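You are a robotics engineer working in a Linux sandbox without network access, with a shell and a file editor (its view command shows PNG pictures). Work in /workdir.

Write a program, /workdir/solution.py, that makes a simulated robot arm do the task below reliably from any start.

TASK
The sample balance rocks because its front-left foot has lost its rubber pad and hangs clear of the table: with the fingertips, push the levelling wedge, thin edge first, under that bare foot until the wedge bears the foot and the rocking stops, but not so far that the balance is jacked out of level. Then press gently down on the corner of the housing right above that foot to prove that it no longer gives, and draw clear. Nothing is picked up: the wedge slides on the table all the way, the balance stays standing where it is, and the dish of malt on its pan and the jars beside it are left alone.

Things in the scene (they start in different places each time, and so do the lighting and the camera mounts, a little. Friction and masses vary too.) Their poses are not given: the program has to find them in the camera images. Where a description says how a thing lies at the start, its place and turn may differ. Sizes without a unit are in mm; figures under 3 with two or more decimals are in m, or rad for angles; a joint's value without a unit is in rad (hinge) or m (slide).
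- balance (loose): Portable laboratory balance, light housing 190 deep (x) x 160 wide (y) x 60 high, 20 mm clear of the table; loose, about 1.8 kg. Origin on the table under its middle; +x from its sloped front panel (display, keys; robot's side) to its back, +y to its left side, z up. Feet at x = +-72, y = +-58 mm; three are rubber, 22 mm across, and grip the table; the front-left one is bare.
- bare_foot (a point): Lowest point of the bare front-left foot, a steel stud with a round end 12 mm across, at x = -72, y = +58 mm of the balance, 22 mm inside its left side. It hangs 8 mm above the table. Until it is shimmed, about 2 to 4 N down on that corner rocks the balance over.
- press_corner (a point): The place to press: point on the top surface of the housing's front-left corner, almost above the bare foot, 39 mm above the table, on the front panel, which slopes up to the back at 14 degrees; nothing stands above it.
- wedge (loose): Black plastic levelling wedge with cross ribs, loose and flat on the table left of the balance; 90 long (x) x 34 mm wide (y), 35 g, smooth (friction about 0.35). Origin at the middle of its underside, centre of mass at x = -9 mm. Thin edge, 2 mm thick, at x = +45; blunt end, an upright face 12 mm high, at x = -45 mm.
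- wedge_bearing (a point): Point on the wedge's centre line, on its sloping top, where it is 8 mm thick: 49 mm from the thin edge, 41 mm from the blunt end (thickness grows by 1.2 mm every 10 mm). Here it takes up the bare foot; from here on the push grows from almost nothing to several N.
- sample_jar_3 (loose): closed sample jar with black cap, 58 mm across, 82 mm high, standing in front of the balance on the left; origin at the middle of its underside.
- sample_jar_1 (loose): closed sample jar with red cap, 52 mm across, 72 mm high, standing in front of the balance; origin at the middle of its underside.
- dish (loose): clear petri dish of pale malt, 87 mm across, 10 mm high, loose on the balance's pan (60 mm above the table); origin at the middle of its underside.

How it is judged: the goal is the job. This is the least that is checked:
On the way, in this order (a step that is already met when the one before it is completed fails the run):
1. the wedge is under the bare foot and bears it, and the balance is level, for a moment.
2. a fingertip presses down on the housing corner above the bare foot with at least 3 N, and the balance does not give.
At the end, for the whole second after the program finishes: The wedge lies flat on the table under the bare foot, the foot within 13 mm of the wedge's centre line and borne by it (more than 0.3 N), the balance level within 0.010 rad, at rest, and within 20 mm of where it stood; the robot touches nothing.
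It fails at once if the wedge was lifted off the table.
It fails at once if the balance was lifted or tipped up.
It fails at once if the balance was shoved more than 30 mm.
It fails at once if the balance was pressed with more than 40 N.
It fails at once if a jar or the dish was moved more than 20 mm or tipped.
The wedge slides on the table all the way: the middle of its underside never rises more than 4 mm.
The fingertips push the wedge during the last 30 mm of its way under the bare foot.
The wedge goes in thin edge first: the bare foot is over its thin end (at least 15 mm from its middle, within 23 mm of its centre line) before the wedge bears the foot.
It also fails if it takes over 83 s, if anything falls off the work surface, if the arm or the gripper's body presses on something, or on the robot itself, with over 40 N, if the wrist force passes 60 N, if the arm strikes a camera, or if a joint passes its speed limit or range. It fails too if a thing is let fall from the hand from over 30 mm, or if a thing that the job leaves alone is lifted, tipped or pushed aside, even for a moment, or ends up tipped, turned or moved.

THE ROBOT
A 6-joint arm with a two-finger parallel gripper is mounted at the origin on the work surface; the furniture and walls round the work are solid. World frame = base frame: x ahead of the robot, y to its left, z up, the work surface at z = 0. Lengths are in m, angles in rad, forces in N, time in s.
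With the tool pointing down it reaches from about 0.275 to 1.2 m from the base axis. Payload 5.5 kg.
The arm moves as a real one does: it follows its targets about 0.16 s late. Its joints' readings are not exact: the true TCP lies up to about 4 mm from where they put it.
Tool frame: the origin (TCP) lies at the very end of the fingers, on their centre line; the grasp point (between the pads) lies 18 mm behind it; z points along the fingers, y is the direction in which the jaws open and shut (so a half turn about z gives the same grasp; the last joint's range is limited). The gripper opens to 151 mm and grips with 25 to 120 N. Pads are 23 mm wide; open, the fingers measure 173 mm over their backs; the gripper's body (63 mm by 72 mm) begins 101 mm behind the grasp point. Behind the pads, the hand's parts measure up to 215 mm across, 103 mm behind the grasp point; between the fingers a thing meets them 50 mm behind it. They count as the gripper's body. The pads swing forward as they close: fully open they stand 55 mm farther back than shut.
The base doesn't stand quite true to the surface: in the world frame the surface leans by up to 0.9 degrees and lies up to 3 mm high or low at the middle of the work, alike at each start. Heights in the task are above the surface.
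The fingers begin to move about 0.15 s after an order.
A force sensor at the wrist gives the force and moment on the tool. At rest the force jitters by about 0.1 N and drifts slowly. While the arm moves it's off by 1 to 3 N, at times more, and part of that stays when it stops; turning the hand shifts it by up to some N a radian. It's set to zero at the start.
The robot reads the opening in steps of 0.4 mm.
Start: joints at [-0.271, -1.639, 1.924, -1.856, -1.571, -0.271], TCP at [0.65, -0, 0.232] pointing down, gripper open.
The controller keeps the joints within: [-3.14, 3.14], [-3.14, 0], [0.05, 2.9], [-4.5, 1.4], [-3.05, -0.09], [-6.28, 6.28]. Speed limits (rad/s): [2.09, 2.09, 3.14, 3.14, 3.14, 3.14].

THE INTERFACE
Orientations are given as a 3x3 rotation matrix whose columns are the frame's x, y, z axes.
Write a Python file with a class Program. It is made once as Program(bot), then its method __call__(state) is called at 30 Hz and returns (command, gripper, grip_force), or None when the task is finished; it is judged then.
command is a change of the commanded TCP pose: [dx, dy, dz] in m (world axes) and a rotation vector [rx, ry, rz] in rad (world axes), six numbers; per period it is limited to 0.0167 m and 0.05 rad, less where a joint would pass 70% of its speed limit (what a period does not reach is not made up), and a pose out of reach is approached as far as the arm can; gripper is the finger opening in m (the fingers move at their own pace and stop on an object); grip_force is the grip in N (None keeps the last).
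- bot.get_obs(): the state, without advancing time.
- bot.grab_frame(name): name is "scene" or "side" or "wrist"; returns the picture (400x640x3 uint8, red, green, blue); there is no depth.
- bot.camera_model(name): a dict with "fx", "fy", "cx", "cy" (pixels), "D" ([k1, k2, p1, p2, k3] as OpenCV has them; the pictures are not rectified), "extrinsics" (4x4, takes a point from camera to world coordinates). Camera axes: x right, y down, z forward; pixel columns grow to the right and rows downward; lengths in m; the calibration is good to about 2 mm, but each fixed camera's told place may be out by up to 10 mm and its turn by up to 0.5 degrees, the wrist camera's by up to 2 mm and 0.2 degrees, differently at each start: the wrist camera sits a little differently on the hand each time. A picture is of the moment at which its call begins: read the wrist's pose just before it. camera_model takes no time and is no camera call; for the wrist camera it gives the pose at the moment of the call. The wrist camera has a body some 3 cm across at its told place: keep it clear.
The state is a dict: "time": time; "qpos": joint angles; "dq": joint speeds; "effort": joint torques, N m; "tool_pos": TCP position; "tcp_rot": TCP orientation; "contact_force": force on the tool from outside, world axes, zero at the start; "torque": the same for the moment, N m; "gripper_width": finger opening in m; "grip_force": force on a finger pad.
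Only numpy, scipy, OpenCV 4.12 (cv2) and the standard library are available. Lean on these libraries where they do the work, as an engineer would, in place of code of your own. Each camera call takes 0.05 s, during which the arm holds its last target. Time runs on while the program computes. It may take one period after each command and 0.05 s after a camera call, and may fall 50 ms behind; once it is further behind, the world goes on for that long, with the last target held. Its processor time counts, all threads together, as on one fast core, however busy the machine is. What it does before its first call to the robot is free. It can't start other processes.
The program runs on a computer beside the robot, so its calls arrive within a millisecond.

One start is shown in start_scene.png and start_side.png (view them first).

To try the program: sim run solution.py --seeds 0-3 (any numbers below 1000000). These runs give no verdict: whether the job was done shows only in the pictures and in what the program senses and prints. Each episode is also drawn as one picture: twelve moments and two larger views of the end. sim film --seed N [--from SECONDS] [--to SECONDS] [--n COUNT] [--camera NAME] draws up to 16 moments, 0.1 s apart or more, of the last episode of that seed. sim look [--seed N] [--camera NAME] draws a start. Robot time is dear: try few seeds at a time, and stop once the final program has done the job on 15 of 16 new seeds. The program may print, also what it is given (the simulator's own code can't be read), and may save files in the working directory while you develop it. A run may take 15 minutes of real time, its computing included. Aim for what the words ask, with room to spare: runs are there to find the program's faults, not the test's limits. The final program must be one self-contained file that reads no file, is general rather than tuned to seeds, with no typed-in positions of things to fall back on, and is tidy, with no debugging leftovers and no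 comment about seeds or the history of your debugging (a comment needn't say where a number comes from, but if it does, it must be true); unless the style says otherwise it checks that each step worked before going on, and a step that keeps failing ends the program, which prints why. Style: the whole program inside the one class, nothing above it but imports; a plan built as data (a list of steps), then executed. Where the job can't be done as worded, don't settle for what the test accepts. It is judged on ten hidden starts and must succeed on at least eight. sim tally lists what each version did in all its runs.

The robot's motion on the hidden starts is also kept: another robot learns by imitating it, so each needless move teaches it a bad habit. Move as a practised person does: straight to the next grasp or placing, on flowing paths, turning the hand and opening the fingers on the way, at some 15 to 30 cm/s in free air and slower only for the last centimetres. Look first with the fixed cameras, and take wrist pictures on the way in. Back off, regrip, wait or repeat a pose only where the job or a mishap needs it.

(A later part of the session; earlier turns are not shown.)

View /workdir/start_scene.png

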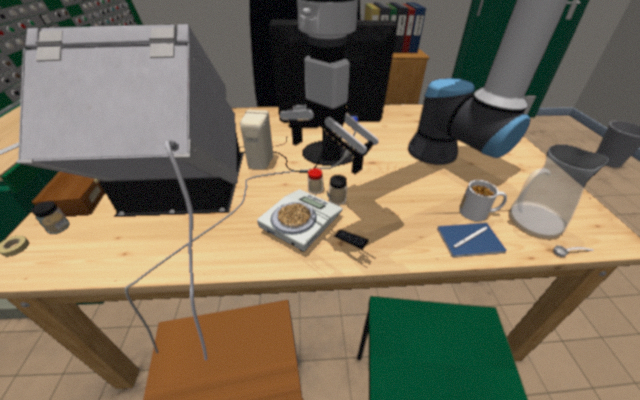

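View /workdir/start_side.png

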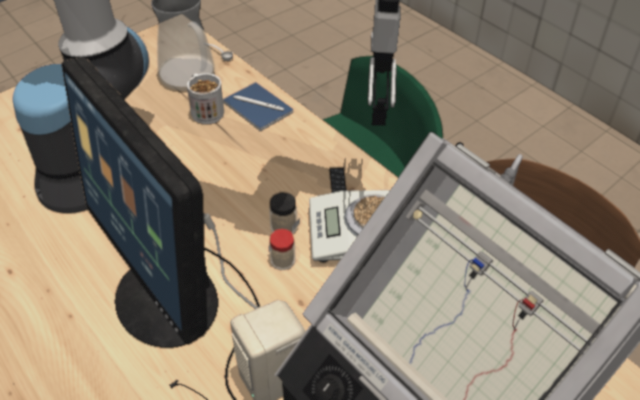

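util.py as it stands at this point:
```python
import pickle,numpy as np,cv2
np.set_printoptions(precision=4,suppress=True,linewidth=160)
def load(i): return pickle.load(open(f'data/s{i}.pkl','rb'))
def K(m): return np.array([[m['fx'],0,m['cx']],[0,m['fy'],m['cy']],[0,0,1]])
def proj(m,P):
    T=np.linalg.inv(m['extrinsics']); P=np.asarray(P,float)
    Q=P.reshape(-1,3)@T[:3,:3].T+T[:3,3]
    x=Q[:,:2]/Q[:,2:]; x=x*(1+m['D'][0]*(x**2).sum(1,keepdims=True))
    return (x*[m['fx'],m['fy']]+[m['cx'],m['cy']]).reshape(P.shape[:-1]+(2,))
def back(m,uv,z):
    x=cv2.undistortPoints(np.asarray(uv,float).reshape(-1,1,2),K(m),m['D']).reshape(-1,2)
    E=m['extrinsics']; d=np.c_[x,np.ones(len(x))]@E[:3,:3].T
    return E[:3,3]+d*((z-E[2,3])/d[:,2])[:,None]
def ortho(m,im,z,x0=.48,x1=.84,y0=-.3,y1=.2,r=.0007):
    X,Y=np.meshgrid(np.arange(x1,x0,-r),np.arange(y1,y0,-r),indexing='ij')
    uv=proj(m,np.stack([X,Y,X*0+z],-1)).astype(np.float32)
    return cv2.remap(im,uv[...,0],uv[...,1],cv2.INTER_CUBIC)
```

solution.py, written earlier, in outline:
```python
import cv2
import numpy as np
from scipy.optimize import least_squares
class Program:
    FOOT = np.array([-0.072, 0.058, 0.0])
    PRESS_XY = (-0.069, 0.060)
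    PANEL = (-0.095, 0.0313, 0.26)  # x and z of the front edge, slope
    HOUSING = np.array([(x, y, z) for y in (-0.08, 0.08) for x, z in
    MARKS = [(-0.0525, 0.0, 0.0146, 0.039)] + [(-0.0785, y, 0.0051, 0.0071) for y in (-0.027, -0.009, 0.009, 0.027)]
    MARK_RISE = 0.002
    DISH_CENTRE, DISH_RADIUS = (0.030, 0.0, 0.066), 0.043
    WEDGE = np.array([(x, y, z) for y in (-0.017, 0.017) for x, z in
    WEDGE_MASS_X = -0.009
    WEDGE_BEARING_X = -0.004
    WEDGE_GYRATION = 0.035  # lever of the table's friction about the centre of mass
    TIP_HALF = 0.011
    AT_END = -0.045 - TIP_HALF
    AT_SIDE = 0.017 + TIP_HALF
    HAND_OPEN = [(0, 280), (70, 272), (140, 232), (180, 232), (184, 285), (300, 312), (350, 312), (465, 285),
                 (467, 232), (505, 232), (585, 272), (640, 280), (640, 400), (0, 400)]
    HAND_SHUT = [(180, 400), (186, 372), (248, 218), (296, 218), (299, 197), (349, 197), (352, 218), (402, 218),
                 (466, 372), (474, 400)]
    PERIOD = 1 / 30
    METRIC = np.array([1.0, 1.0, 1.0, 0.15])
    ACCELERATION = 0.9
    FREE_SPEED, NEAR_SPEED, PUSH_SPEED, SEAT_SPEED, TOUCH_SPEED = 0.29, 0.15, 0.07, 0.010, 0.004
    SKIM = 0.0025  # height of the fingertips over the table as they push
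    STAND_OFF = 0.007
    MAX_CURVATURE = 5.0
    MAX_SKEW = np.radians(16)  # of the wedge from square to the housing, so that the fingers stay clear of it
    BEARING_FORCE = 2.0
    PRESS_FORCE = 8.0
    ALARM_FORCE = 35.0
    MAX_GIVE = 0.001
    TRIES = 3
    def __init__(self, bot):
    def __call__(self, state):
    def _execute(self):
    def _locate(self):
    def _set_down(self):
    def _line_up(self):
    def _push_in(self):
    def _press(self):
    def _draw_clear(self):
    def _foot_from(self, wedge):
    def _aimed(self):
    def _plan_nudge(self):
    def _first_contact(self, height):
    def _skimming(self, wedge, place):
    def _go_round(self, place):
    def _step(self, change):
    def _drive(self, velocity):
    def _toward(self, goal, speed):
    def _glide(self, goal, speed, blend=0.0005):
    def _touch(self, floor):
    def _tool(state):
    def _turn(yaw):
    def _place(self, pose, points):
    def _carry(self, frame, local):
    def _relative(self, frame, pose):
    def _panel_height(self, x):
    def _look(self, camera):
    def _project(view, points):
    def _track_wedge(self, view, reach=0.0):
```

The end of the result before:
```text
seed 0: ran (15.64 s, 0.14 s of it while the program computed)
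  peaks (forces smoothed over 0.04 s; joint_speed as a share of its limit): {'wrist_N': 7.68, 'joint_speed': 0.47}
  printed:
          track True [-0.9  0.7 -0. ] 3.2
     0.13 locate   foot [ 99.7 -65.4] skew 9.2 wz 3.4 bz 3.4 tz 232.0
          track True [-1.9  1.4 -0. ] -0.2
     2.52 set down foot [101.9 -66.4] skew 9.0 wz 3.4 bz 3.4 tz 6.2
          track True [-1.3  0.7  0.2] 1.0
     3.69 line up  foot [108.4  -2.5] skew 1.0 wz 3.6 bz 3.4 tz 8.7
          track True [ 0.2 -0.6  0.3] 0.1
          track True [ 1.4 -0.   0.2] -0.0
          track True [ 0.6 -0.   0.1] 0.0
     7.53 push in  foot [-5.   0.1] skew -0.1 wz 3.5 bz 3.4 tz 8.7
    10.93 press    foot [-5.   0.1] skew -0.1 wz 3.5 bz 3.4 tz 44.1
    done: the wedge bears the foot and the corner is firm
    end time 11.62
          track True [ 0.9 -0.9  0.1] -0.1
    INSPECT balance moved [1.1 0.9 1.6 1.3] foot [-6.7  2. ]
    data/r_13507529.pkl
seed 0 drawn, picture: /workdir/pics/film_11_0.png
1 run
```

```bash
cd /workdir; cat > show.py <<'E'
from util import *
import sys
from solution import Program
P=Program(None)
log,pics,fits,bal=pickle.load(open(sys.argv[1],'rb'))
if len(sys.argv)>2:
  for l in log:
    y=P._turn(l['cmd'][3])[:,0]
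    if l['tag'] in sys.argv[2].split(','): print('%.2f'%l['time'],l['tag'],(l['tool_pos']*1e3).round(2),(l['cmd'][:3]*1e3).round(2),'%.2f'%l['cmd'][3],'push %.2f fz %.2f'%(-l['contact_force']@y,l['contact_force'][2]))
o=[]
for k,w in fits:
    c,st,m,im=pics[k]; im=im.copy()
    for p,h in ((w,P.WEDGE),(bal,P.HOUSING)):
        cv2.polylines(im,[cv2.convexHull(np.int32(proj(m,P._place(p,h))*16))],True,(255,0,255),1,shift=4)
    cv2.circle(im,tuple(proj(m,P._place(bal,P.FOOT+[0,0,.008])).astype(int)),3,(255,0,0),-1)
    o.append(im)
o=o[1:]; o+=[o[0]*0]*(-len(o)%3)
cv2.imwrite('pics/o.png',np.vstack([np.hstack(o[k:k+3]) for k in range(0,len(o),3)])[...,::-1])
E
python3 show.py data/r_13507529.pkl "set down,push in,press" | awk 'NR>40'
```

View /workdir/pics/o.png

```text
1.66 set down [687.43  40.97  31.43] [688.26  42.21  12.33] -1.40 push -7.53 fz 0.73
1.69 set down [687.69  41.3   27.81] [688.29  42.25  10.33] -1.41 push -8.01 fz -0.68
1.73 set down [687.85  41.56  24.27] [688.31  42.28   8.93] -1.41 push -6.81 fz -0.87
1.76 set down [687.93  41.76  20.94] [688.32  42.29   8.35] -1.41 push -6.92 fz -1.60
1.79 set down [687.97  41.92  17.93] [688.32  42.29   8.22] -1.41 push -7.12 fz -1.16
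1.82 set down [687.99  42.04  15.35] [688.32  42.29   8.09] -1.41 push -7.60 fz -0.70
1.86 set down [687.99  42.13  13.26] [688.32  42.29   7.95] -1.41 push -8.68 fz -1.16
1.89 set down [688.    42.19  11.67] [688.32  42.29   7.82] -1.41 push -7.71 fz -0.76
1.93 set down [688.02  42.23  10.5 ] [688.32  42.29   7.69] -1.41 push -7.61 fz -0.75
1.96 set down [688.08  42.26   9.67] [688.32  42.29   7.55] -1.41 push -8.17 fz -0.59
1.99 set down [688.13  42.27   9.07] [688.32  42.29   7.42] -1.41 push -7.39 fz -0.38
2.02 set down [688.18  42.28   8.63] [688.32  42.29   7.28] -1.41 push -7.44 fz -0.65
2.06 set down [688.22  42.29   8.3 ] [688.32  42.29   7.15] -1.41 push -7.55 fz -0.35
2.09 set down [688.25  42.29   8.03] [688.32  42.29   7.02] -1.41 push -7.63 fz -0.45
2.12 set down [688.27  42.29   7.81] [688.32  42.29   6.88] -1.41 push -7.53 fz -0.43
2.16 set down [688.29  42.29   7.62] [688.32  42.29   6.75] -1.41 push -7.44 fz -0.57
2.19 set down [688.3   42.29   7.45] [688.32  42.29   6.62] -1.41 push -7.56 fz -0.52
2.23 set down [688.31  42.29   7.29] [688.32  42.29   6.48] -1.41 push -7.52 fz -0.31
2.26 set down [688.32  42.29   7.14] [688.32  42.29   6.35] -1.41 push -7.49 fz -0.25
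2.29 set down [688.32  42.29   7.  ] [688.32  42.29   6.22] -1.41 push -7.30 fz -0.28
2.33 set down [688.32  42.3    6.85] [688.32  42.29   6.08] -1.41 push -7.40 fz -0.19
2.36 set down [688.32  42.29   6.72] [688.32  42.29   5.95] -1.41 push -7.41 fz -0.53
2.39 set down [688.33  42.29   6.58] [688.32  42.29   5.82] -1.41 push -7.72 fz -0.65
2.42 set down [688.33  42.29   6.45] [688.32  42.29   5.68] -1.41 push -7.53 fz -0.53
2.46 set down [688.33  42.29   6.31] [688.32  42.29   5.55] -1.41 push -7.56 fz -0.30
2.49 set down [688.38  42.29   6.22] [688.32  42.29   8.72] -1.41 push -7.08 fz 3.30
3.69 push in [634.68  38.24   8.71] [640.67  56.34   8.72] -1.57 push -9.68 fz -0.01
3.77 push in [636.93  44.8    8.75] [640.48  68.81   8.72] -1.56 push -8.23 fz 0.48
3.81 push in [637.8   47.15   8.76] [640.41  73.8    8.72] -1.56 push -9.24 fz -0.47
3.84 push in [638.61  50.13   8.77] [640.33  78.67   8.72] -1.56 push -10.82 fz 0.34
3.88 push in [639.26  54.38   8.77] [640.27  83.     8.72] -1.55 push -8.66 fz 0.41
3.91 push in [639.7   59.33   8.76] [640.21  86.81   8.72] -1.55 push -8.49 fz -0.87
3.94 push in [639.98  64.45   8.76] [640.16  90.08   8.72] -1.55 push -7.25 fz -1.57
3.98 push in [640.13  69.48   8.75] [640.12  92.8    8.72] -1.55 push -8.08 fz -0.34
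4.01 push in [640.21  74.24   8.74] [639.22  95.02   8.72] -1.55 push -6.61 fz -0.32
4.04 push in [640.23  78.63   8.73] [637.47  96.69   8.72] -1.55 push -7.69 fz 0.78
4.08 push in [640.18  82.59   8.73] [634.93  97.75   8.72] -1.55 push -8.18 fz 0.83
4.11 push in [639.93  86.09   8.74] [631.64  98.17   8.72] -1.55 push -7.86 fz 0.36
4.14 push in [639.33  89.08   8.76] [627.62  97.87   8.72] -1.55 push -8.93 fz -0.64
4.17 push in [638.25  91.56   8.77] [623.    96.79   8.72] -1.55 push -8.27 fz 0.04
4.21 push in [636.58  93.47   8.78] [618.74  95.63   8.72] -1.55 push -7.49 fz 0.31
4.24 push in [634.19  94.8    8.71] [614.99  94.61   8.72] -1.55 push -7.87 fz 0.50
4.28 push in [631.36  95.51   8.75] [611.76  93.73   8.72] -1.55 push -7.56 fz 0.65
4.31 push in [628.12  95.63   8.76] [609.05  92.99   8.72] -1.55 push -7.48 fz -0.68
4.34 push in [624.64  95.49   8.77] [606.88  92.4    8.72] -1.55 push -8.18 fz -0.96
4.38 push in [621.16  95.11   8.76] [605.37  91.06   8.72] -1.55 push -6.66 fz -0.14
4.41 push in [617.83  94.6    8.75] [604.63  89.08   8.72] -1.55 push -6.79 fz 0.02
4.44 push in [614.79  93.98   8.74] [604.49  86.98   8.72] -1.55 push -7.96 fz -0.21
4.47 push in [612.13  93.19   8.73] [604.39  85.46   8.72] -1.55 push -6.79 fz -0.90
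4.51 push in [609.96  92.14   8.73] [604.51  83.13   8.72] -1.55 push -7.58 fz -0.51
4.54 push in [608.38  90.84   8.78] [604.62  80.79   8.72] -1.55 push -6.98 fz -0.48
4.58 push in [607.14  89.38   8.75] [604.72  78.46   8.72] -1.55 push -7.39 fz -0.70
4.61 push in [606.28  87.73   8.74] [604.82  76.13   8.72] -1.55 push -7.31 fz -0.07
4.64 push in [605.72  85.9    8.73] [604.92  73.79   8.72] -1.55 push -7.65 fz -0.40
4.67 push in [605.39  83.92   8.74] [605.02  71.46   8.72] -1.55 push -8.00 fz -0.31
4.71 push in [605.19  81.83   8.74] [605.11  69.13   8.72] -1.56 push -8.08 fz 0.38
4.74 push in [605.1   79.67   8.74] [605.19  66.79   8.72] -1.56 push -8.52 fz 0.15
4.78 push in [605.06  77.44   8.74] [605.27  64.46   8.72] -1.56 push -8.65 fz -0.02
4.81 push in [605.07  75.19   8.73] [605.35  62.13   8.72] -1.56 push -8.61 fz -0.49
4.84 push in [605.1   72.9    8.73] [605.43  59.79   8.72] -1.56 push -8.19 fz -0.21
4.88 push in [605.16  70.6    8.73] [605.5   57.46   8.72] -1.56 push -8.64 fz -0.30
4.96 push in [605.31  65.15   8.73] [605.62  51.63   8.72] -1.56 push -8.59 fz 0.04
4.99 push in [605.36  63.43   8.73] [605.66  49.29   8.72] -1.56 push -7.89 fz -0.05
5.03 push in [605.4   61.55   8.73] [605.7   46.95   8.72] -1.56 push -6.93 fz -0.54
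5.06 push in [605.45  59.18   8.72] [605.74  44.62   8.72] -1.56 push -8.39 fz -0.80
5.09 push in [605.52  56.6    8.72] [605.78  42.28   8.72] -1.56 push -7.77 fz -1.31
5.12 push in [605.59  54.     8.73] [605.81  39.95   8.72] -1.56 push -8.18 fz -1.03
5.16 push in [605.65  51.43   8.72] [605.84  37.62   8.72] -1.57 push -8.89 fz -1.79
5.19 push in [605.7   48.92   8.72] [605.87  35.28   8.72] -1.57 push -9.60 fz -0.42
5.22 push in [605.74  46.46   8.72] [605.9   32.95   8.72] -1.57 push -9.10 fz 0.03
5.26 push in [605.78  44.03   8.72] [605.93  30.61   8.72] -1.57 push -8.83 fz 0.10
5.29 push in [605.82  41.63   8.72] [605.95  28.27   8.72] -1.57 push -8.64 fz -0.66
5.38 push in [605.9   36.05   8.73] [606.01  22.44   8.72] -1.57 push -8.25 fz -0.00
5.41 push in [605.92  34.3    8.73] [606.03  20.11   8.72] -1.57 push -7.09 fz -1.01
5.44 push in [605.93  32.4    8.72] [606.05  17.77   8.72] -1.57 push -7.01 fz 0.22
5.47 push in [605.94  30.03   8.71] [606.06  15.44   8.72] -1.57 push -7.61 fz 0.07
5.51 push in [605.97  27.44   8.72] [606.08  13.11   8.72] -1.57 push -8.78 fz 0.26
5.54 push in [606.01  24.83   8.72] [606.09  10.77   8.72] -1.57 push -7.79 fz 0.68
5.58 push in [606.04  22.26   8.73] [606.1    8.43   8.72] -1.57 push -7.95 fz 0.61
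5.61 push in [606.06  19.74   8.72] [606.11   6.1    8.72] -1.57 push -7.43 fz 0.19
5.64 push in [606.09  17.28   8.73] [606.12   3.76   8.72] -1.57 push -8.02 fz -0.19
5.72 push in [606.13  11.6    8.72] [606.15  -2.07   8.72] -1.57 push -9.52 fz 0.58
5.76 push in [606.14   9.83   8.73] [606.16  -4.4    8.72] -1.57 push -8.46 fz 0.17
5.79 push in [606.13   7.92   8.72] [606.16  -6.74   8.72] -1.57 push -7.67 fz 0.44
5.83 push in [606.12   5.54   8.71] [606.16  -8.9    8.72] -1.57 push -8.30 fz 0.11
5.86 push in [606.14   2.95   8.72] [606.16 -10.7    8.72] -1.57 push -8.47 fz -0.15
5.89 push in [606.17   0.34   8.72] [606.16 -12.2    8.72] -1.57 push -9.33 fz 0.75
5.92 push in [606.18  -2.17   8.72] [606.16 -13.45   8.72] -1.57 push -8.37 fz 1.24
5.96 push in [606.2   -4.53   8.73] [606.16 -14.49   8.72] -1.57 push -8.19 fz 0.33
5.99 push in [606.2   -6.66   8.73] [606.16 -15.36   8.72] -1.57 push -7.56 fz 0.32
6.03 push in [606.2   -8.57   8.72] [606.16 -16.08   8.72] -1.57 push -7.77 fz 0.51
6.06 push in [606.19 -10.25   8.72] [606.16 -16.69   8.72] -1.57 push -8.04 fz -0.19
6.09 push in [606.19 -11.71   8.73] [606.16 -17.19   8.72] -1.57 push -7.67 fz -0.47
6.12 push in [606.19 -12.96   8.72] [606.16 -17.61   8.72] -1.57 push -7.86 fz -0.27
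6.16 push in [606.19 -14.03   8.73] [606.16 -17.96   8.72] -1.57 push -8.03 fz 0.08
6.19 push in [606.18 -14.93   8.72] [606.17 -18.29   8.72] -1.57 push -8.56 fz -0.04
6.22 push in [606.18 -15.7    8.72] [606.17 -18.62   8.72] -1.57 push -8.91 fz -0.12
6.26 push in [606.18 -16.35   8.72] [606.17 -18.96   8.72] -1.57 push -8.53 fz -0.11
6.29 push in [606.17 -16.92   8.72] [606.17 -19.29   8.72] -1.57 push -8.52 fz -0.02
6.33 push in [606.17 -17.4    8.72] [606.17 -19.62   8.72] -1.57 push -8.19 fz 0.34
6.36 push in [606.17 -17.84   8.72] [606.17 -19.96   8.72] -1.57 push -7.96 fz -0.20
6.39 push in [606.16 -18.25   8.72] [606.17 -20.29   8.72] -1.57 push -8.02 fz -0.21
6.42 push in [606.17 -18.63   8.72] [606.17 -20.62   8.72] -1.57 push -8.01 fz -0.46
6.46 push in [606.16 -19.     8.72] [606.17 -20.96   8.72] -1.57 push -7.98 fz -0.30
6.49 push in [606.16 -19.35   8.72] [606.17 -21.29   8.72] -1.57 push -7.84 fz -0.49
6.53 push in [606.17 -19.7    8.72] [606.17 -21.62   8.72] -1.57 push -8.30 fz -0.19
6.56 push in [606.16 -20.04   8.72] [606.17 -21.96   8.72] -1.57 push -8.47 fz -0.22
6.59 push in [606.17 -20.38   8.72] [606.17 -22.29   8.72] -1.57 push -7.96 fz -0.39
6.62 push in [606.17 -20.72   8.72] [606.17 -22.63   8.72] -1.57 push -7.83 fz -0.00
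6.66 push in [606.17 -21.06   8.72] [606.17 -22.96   8.72] -1.57 push -7.73 fz -0.08
6.69 push in [606.17 -21.39   8.72] [606.17 -23.29   8.72] -1.57 push -7.65 fz 0.04
6.72 push in [606.16 -21.73   8.72] [606.18 -23.63   8.72] -1.57 push -7.76 fz 0.05
6.76 push in [606.17 -22.06   8.72] [606.18 -23.96   8.72] -1.57 push -7.82 fz -0.04
6.79 push in [606.17 -22.4    8.72] [606.18 -24.29   8.72] -1.57 push -7.93 fz -0.32
6.83 push in [606.17 -22.73   8.72] [606.18 -24.63   8.72] -1.57 push -7.88 fz -0.21
6.86 push in [606.17 -23.06   8.72] [606.18 -24.96   8.72] -1.57 push -7.84 fz -0.02
6.89 push in [606.17 -23.4    8.72] [606.18 -25.29   8.72] -1.57 push -7.80 fz 0.32
6.92 push in [606.17 -23.73   8.72] [606.18 -25.63   8.72] -1.57 push -7.47 fz 0.20
6.96 push in [606.17 -24.06   8.72] [606.18 -25.96   8.72] -1.57 push -7.85 fz 0.05
6.99 push in [606.17 -24.4    8.72] [606.18 -26.29   8.72] -1.57 push -7.80 fz -0.01
7.03 push in [606.17 -24.73   8.72] [606.18 -26.63   8.72] -1.57 push -7.93 fz -0.31
7.06 push in [606.17 -25.05   8.72] [606.18 -26.96   8.72] -1.57 push -7.71 fz -0.12
7.09 push in [606.16 -25.37   8.71] [606.18 -27.3    8.72] -1.57 push -7.20 fz 0.05
7.12 push in [606.16 -25.69   8.71] [606.18 -27.63   8.72] -1.57 push -7.02 fz 0.31
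7.16 push in [606.16 -26.01   8.7 ] [606.18 -27.96   8.72] -1.57 push -6.41 fz 0.65
7.19 push in [606.16 -26.32   8.7 ] [606.18 -28.3    8.72] -1.57 push -6.40 fz 0.47
7.22 push in [606.16 -26.62   8.7 ] [606.18 -28.63   8.72] -1.57 push -6.07 fz 0.11
7.26 push in [606.16 -26.93   8.7 ] [606.18 -28.96   8.72] -1.57 push -5.68 fz -0.06
7.29 push in [606.16 -27.23   8.69] [606.19 -29.3    8.72] -1.57 push -5.57 fz 0.04
7.33 push in [606.16 -27.53   8.69] [606.19 -29.3    8.72] -1.57 push -5.17 fz 0.40
7.36 push in [606.15 -27.83   8.68] [606.19 -29.3    8.72] -1.57 push -4.98 fz 0.62
7.39 push in [606.15 -28.1    8.68] [606.19 -29.3    8.72] -1.57 push -4.47 fz 1.17
7.42 push in [606.15 -28.33   8.68] [606.19 -29.3    8.72] -1.57 push -4.38 fz 0.72
7.46 push in [606.15 -28.51   8.67] [606.19 -29.3    8.72] -1.57 push -4.34 fz 0.88
7.49 push in [606.14 -28.65   8.67] [606.19 -29.3    8.72] -1.57 push -4.43 fz 1.07
7.53 press [606.13 -28.74   8.67] [606.18 -28.33   8.97] -1.57 push -4.33 fz 0.88
7.56 press [606.13 -28.81   8.68] [606.18 -26.39   9.45] -1.57 push -4.34 fz 0.93
7.59 press [606.13 -28.76   8.69] [606.18 -24.16  10.01] -1.57 push -5.07 fz 0.37
7.62 press [606.12 -28.58   8.74] [606.17 -22.33  11.49] -1.57 push -8.46 fz -0.94
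7.66 press [606.13 -28.14   8.92] [606.17 -20.91  13.87] -1.57 push -8.90 fz -0.41
7.69 press [606.1  -27.22   9.23] [606.17 -19.95  17.15] -1.57 push -8.23 fz -0.34
7.72 press [606.08 -26.01   9.81] [606.17 -19.49  21.3 ] -1.57 push -7.73 fz -1.56
7.76 press [606.01 -24.68  10.81] [606.17 -19.56  26.29] -1.57 push -7.60 fz -0.55
7.79 press [605.94 -23.4   12.36] [606.17 -19.64  31.3 ] -1.57 push -7.16 fz -1.00
7.83 press [605.88 -22.29  14.58] [606.17 -19.71  36.3 ] -1.57 push -7.05 fz -1.85
7.86 press [605.85 -21.45  17.48] [606.17 -19.79  41.3 ] -1.57 push -7.52 fz -0.04
7.89 press [605.88 -20.86  20.99] [606.17 -19.87  46.23] -1.57 push -6.79 fz -0.27
7.92 press [605.95 -20.48  24.97] [606.17 -19.93  50.63] -1.57 push -6.08 fz 0.52
7.96 press [606.03 -20.25  29.28] [606.17 -19.99  54.5 ] -1.57 push -7.49 fz -0.73
7.99 press [606.12 -20.12  33.79] [606.04 -20.89  57.84] -1.57 push -8.91 fz -0.49
8.03 press [606.22 -20.07  38.33] [605.79 -22.61  60.61] -1.57 push -7.66 fz -1.34
8.06 press [606.29 -20.14  42.75] [605.43 -25.12  62.78] -1.57 push -7.17 fz -0.52
8.09 press [606.33 -20.43  46.93] [604.94 -28.39  64.31] -1.57 push -6.89 fz 1.05
8.12 press [606.3  -21.01  50.77] [604.35 -32.4   65.17] -1.57 push -7.13 fz 1.13
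8.16 press [606.18 -22.08  54.18] [603.65 -37.1   65.33] -1.57 push -7.40 fz 0.58
8.19 press [605.96 -23.72  57.1 ] [602.91 -42.05  65.2 ] -1.57 push -6.09 fz 1.02
8.22 press [605.66 -25.99  59.49] [602.17 -47.    65.07] -1.57 push -6.35 fz 1.70
8.26 press [605.24 -28.88  61.3 ] [601.44 -51.94  64.95] -1.57 push -7.69 fz 0.63
8.29 press [604.74 -32.32  62.59] [600.7  -56.89  64.82] -1.57 push -7.32 fz 0.15
8.32 press [604.14 -36.2   63.44] [600.03 -61.44  64.7 ] -1.57 push -9.40 fz 1.40
8.36 press [603.48 -40.41  63.98] [599.43 -65.45  64.6 ] -1.57 push -9.78 fz 0.50
8.39 press [602.79 -44.82  64.3 ] [598.91 -68.95  64.51] -1.57 push -8.17 fz 1.36
8.43 press [602.1  -49.29  64.47] [598.44 -72.07  63.49] -1.57 push -8.69 fz 0.96
8.46 press [601.46 -53.7   64.56] [598.05 -74.68  61.62] -1.57 push -8.30 fz 0.57
8.49 press [600.79 -57.89  64.52] [597.77 -76.6   59.02] -1.57 push -8.01 fz 1.16
8.53 press [600.22 -61.83  64.26] [597.61 -77.63  55.97] -1.57 push -7.29 fz -0.21
8.56 press [599.73 -65.43  63.65] [597.61 -77.69  53.02] -1.57 push -9.51 fz 0.67
8.59 press [599.32 -68.59  62.56] [597.6  -77.71  50.62] -1.57 push -9.14 fz -0.13
8.62 press [598.95 -71.19  60.97] [597.6  -77.73  48.8 ] -1.57 push -10.73 fz -0.22
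8.66 press [598.63 -73.17  59.  ] [597.6  -77.75  47.57] -1.57 push -10.79 fz -0.60
8.69 press [598.35 -74.6   56.83] [597.6  -77.75  47.34] -1.57 push -9.17 fz -0.18
8.72 press [598.09 -75.59  54.66] [597.6  -77.75  47.2 ] -1.57 push -8.51 fz 0.46
8.76 press [597.88 -76.27  52.7 ] [597.6  -77.75  47.07] -1.57 push -7.99 fz -0.65
8.79 press [597.7  -76.72  51.08] [597.6  -77.75  46.94] -1.57 push -8.27 fz -0.73
8.82 press [597.59 -77.03  49.86] [597.6  -77.75  46.8 ] -1.57 push -7.89 fz -1.59
8.86 press [597.53 -77.25  48.96] [597.6  -77.75  46.67] -1.57 push -8.12 fz -1.05
8.89 press [597.52 -77.4   48.31] [597.6  -77.75  46.54] -1.57 push -8.45 fz -0.34
8.93 press [597.52 -77.51  47.83] [597.6  -77.75  46.4 ] -1.57 push -8.23 fz 0.16
8.96 press [597.54 -77.58  47.47] [597.6  -77.75  46.27] -1.57 push -8.59 fz -0.10
8.99 press [597.55 -77.64  47.19] [597.6  -77.75  46.14] -1.57 push -8.54 fz 0.39
9.03 press [597.56 -77.67  46.95] [597.6  -77.75  46.  ] -1.57 push -8.41 fz 0.29
9.06 press [597.57 -77.7   46.76] [597.6  -77.75  45.87] -1.57 push -8.43 fz 0.01
9.09 press [597.58 -77.72  46.58] [597.6  -77.75  45.74] -1.57 push -8.50 fz 0.19
9.12 press [597.58 -77.72  46.41] [597.6  -77.75  45.6 ] -1.57 push -8.30 fz 0.28
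9.16 press [597.59 -77.73  46.27] [597.6  -77.75  45.47] -1.57 push -8.18 fz 0.09
9.19 press [597.59 -77.74  46.12] [597.6  -77.75  45.34] -1.57 push -8.53 fz 0.11
9.22 press [597.59 -77.74  45.98] [597.6  -77.75  45.2 ] -1.57 push -8.39 fz -0.16
9.26 press [597.59 -77.75  45.84] [597.6  -77.75  45.07] -1.57 push -8.29 fz 0.23
9.29 press [597.59 -77.74  45.7 ] [597.6  -77.75  44.94] -1.57 push -8.30 fz 0.02
9.32 press [597.6  -77.75  45.57] [597.6  -77.75  44.8 ] -1.57 push -8.12 fz 0.20
9.36 press [597.6  -77.75  45.43] [597.6  -77.75  44.67] -1.57 push -7.97 fz 0.11
9.39 press [597.59 -77.75  45.29] [597.6  -77.75  44.54] -1.57 push -8.12 fz 0.24
9.43 press [597.6  -77.75  45.16] [597.6  -77.75  44.4 ] -1.57 push -8.09 fz 0.36
9.46 press [597.59 -77.75  45.03] [597.6  -77.75  44.27] -1.57 push -8.26 fz 0.22
9.49 press [597.6  -77.75  44.89] [597.6  -77.75  44.14] -1.57 push -8.21 fz 0.06
9.53 press [597.6  -77.75  44.76] [597.6  -77.75  44.  ] -1.57 push -8.16 fz -0.16
9.56 press [597.6  -77.75  44.63] [597.6  -77.75  43.87] -1.57 push -8.19 fz -0.04
9.59 press [597.6  -77.75  44.49] [597.6  -77.75  43.74] -1.57 push -8.32 fz 0.34
9.62 press [597.62 -77.76  44.38] [597.6  -77.75  43.6 ] -1.57 push -8.03 fz 1.83
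9.66 press [597.68 -77.77  44.31] [597.6  -77.75  44.21] -1.57 push -8.01 fz 3.27
9.69 press [597.73 -77.78  44.23] [597.6  -77.75  44.19] -1.57 push -7.41 fz 4.76
9.72 press [597.77 -77.78  44.2 ] [597.6  -77.75  44.18] -1.57 push -7.27 fz 5.41
9.76 press [597.78 -77.79  44.22] [597.6  -77.75  44.17] -1.57 push -7.45 fz 5.01
9.79 press [597.77 -77.78  44.25] [597.6  -77.75  44.15] -1.57 push -7.43 fz 4.28
9.82 press [597.75 -77.77  44.27] [597.6  -77.75  44.13] -1.57 push -7.70 fz 3.75
9.86 press [597.74 -77.78  44.29] [597.6  -77.75  44.12] -1.57 push -7.72 fz 3.48
9.89 press [597.73 -77.77  44.3 ] [597.6  -77.75  44.1 ] -1.57 push -7.84 fz 3.38
9.93 press [597.73 -77.77  44.3 ] [597.6  -77.75  44.08] -1.57 push -7.76 fz 3.35
9.96 press [597.73 -77.77  44.3 ] [597.6  -77.75  44.06] -1.57 push -7.79 fz 3.52
9.99 press [597.73 -77.77  44.29] [597.6  -77.75  44.04] -1.57 push -7.68 fz 3.54
10.03 press [597.73 -77.78  44.29] [597.6  -77.75  44.02] -1.57 push -7.64 fz 3.45
10.06 press [597.74 -77.77  44.28] [597.6  -77.75  44.  ] -1.57 push -7.48 fz 3.90
10.09 press [597.74 -77.77  44.27] [597.6  -77.75  43.99] -1.57 push -7.63 fz 4.17
10.12 press [597.75 -77.78  44.26] [597.6  -77.75  43.97] -1.57 push -7.45 fz 4.15
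10.16 press [597.75 -77.78  44.25] [597.6  -77.75  43.96] -1.57 push -7.40 fz 4.44
10.19 press [597.76 -77.78  44.24] [597.6  -77.75  43.94] -1.57 push -7.31 fz 4.74
10.22 press [597.77 -77.78  44.24] [597.6  -77.75  43.93] -1.57 push -7.34 fz 4.89
10.26 press [597.77 -77.78  44.23] [597.6  -77.75  43.92] -1.57 push -7.37 fz 4.97
10.29 press [597.78 -77.78  44.22] [597.6  -77.75  43.9 ] -1.57 push -7.49 fz 5.21
10.32 press [597.78 -77.78  44.21] [597.6  -77.75  43.89] -1.57 push -7.29 fz 5.50
10.36 press [597.79 -77.78  44.21] [597.6  -77.75  43.88] -1.57 push -7.45 fz 5.51
10.39 press [597.8  -77.78  44.2 ] [597.6  -77.75  43.87] -1.57 push -7.23 fz 5.49
10.43 press [597.8  -77.78  44.19] [597.6  -77.75  43.86] -1.57 push -7.28 fz 5.86
10.46 press [597.8  -77.79  44.19] [597.6  -77.75  43.85] -1.57 push -7.21 fz 6.03
10.49 press [597.81 -77.79  44.18] [597.6  -77.75  43.84] -1.57 push -7.28 fz 6.01
10.53 press [597.82 -77.79  44.18] [597.6  -77.75  43.84] -1.57 push -7.15 fz 6.21
10.56 press [597.82 -77.79  44.18] [597.6  -77.75  43.83] -1.57 push -7.04 fz 6.45
10.59 press [597.82 -77.79  44.17] [597.6  -77.75  43.82] -1.57 push -7.00 fz 6.55
10.62 press [597.82 -77.79  44.16] [597.6  -77.75  43.82] -1.57 push -7.04 fz 6.66
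10.66 press [597.83 -77.79  44.16] [597.6  -77.75  43.81] -1.57 push -7.14 fz 6.71
10.69 press [597.83 -77.79  44.15] [597.6  -77.75  43.81] -1.57 push -6.98 fz 6.89
10.72 press [597.83 -77.79  44.15] [597.6  -77.75  43.8 ] -1.57 push -7.11 fz 6.81
10.76 press [597.84 -77.79  44.15] [597.6  -77.75  43.79] -1.57 push -7.07 fz 6.99
10.79 press [597.84 -77.79  44.15] [597.6  -77.75  43.79] -1.57 push -7.00 fz 7.02
10.82 press [597.84 -77.79  44.14] [597.6  -77.75  43.79] -1.57 push -7.05 fz 7.09
10.86 press [597.84 -77.79  44.14] [597.6  -77.75  43.78] -1.57 push -6.93 fz 7.23
10.89 press [597.84 -77.79  44.14] [597.6  -77.75  43.78] -1.57 push -6.95 fz 7.38
10.93 press [597.85 -77.79  44.14] [597.6  -77.39  44.71] -1.57 push -6.86 fz 7.21
10.96 press [597.85 -77.79  44.14] [597.59 -76.66  46.57] -1.57 push -6.87 fz 7.27
10.99 press [597.84 -77.74  44.18] [597.59 -75.57  49.38] -1.57 push -7.33 fz 6.10
11.03 press [597.72 -77.59  44.36] [597.59 -74.12  53.11] -1.57 push -9.23 fz 2.04
11.06 press [597.59 -77.35  44.86] [597.59 -72.31  57.77] -1.57 push -8.48 fz -0.77
11.09 press [597.46 -76.84  45.89] [597.58 -70.13  63.38] -1.57 push -9.61 fz -1.52
11.12 press [597.36 -76.09  47.63] [597.58 -67.59  69.9 ] -1.57 push -9.17 fz -1.29
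11.16 press [597.3  -75.08  50.14] [597.57 -64.69  77.36] -1.57 push -7.77 fz -2.29
11.19 press [597.28 -73.76  53.46] [597.57 -61.86  84.63] -1.57 push -7.90 fz -2.43
11.22 press [597.28 -72.12  57.65] [597.56 -59.23  91.4 ] -1.57 push -8.06 fz -1.60
11.26 press [597.32 -70.18  62.66] [597.56 -56.79  97.68] -1.57 push -9.60 fz -0.85
11.29 press [597.42 -68.02  68.33] [597.55 -54.53 103.49] -1.57 push -9.23 fz -0.72
11.32 press [597.55 -65.73  74.42] [597.55 -52.46 108.81] -1.57 push -9.27 fz -0.38
11.36 press [597.69 -63.37  80.66] [597.55 -50.58 113.63] -1.57 push -9.33 fz 0.12
11.39 press [597.81 -61.03  86.87] [597.54 -48.9  117.97] -1.57 push -8.55 fz -0.36
11.43 press [597.89 -58.74  92.9 ] [597.54 -47.4  121.81] -1.57 push -10.23 fz -2.59
11.46 press [597.95 -56.55  98.64] [597.54 -46.1  125.15] -1.57 push -8.82 fz -1.01
11.49 press [597.98 -54.48 104.03] [597.54 -45.   127.99] -1.57 push -7.19 fz -2.42
11.53 press [597.99 -52.56 109.02] [597.54 -44.1  130.31] -1.57 push -8.34 fz -0.90
11.56 press [597.99 -50.8  113.57] [597.53 -43.4  132.11] -1.57 push -8.23 fz 0.80
11.59 press [597.97 -49.21 117.66] [597.53 -42.91 133.36] -1.57 push -7.32 fz 0.84
```

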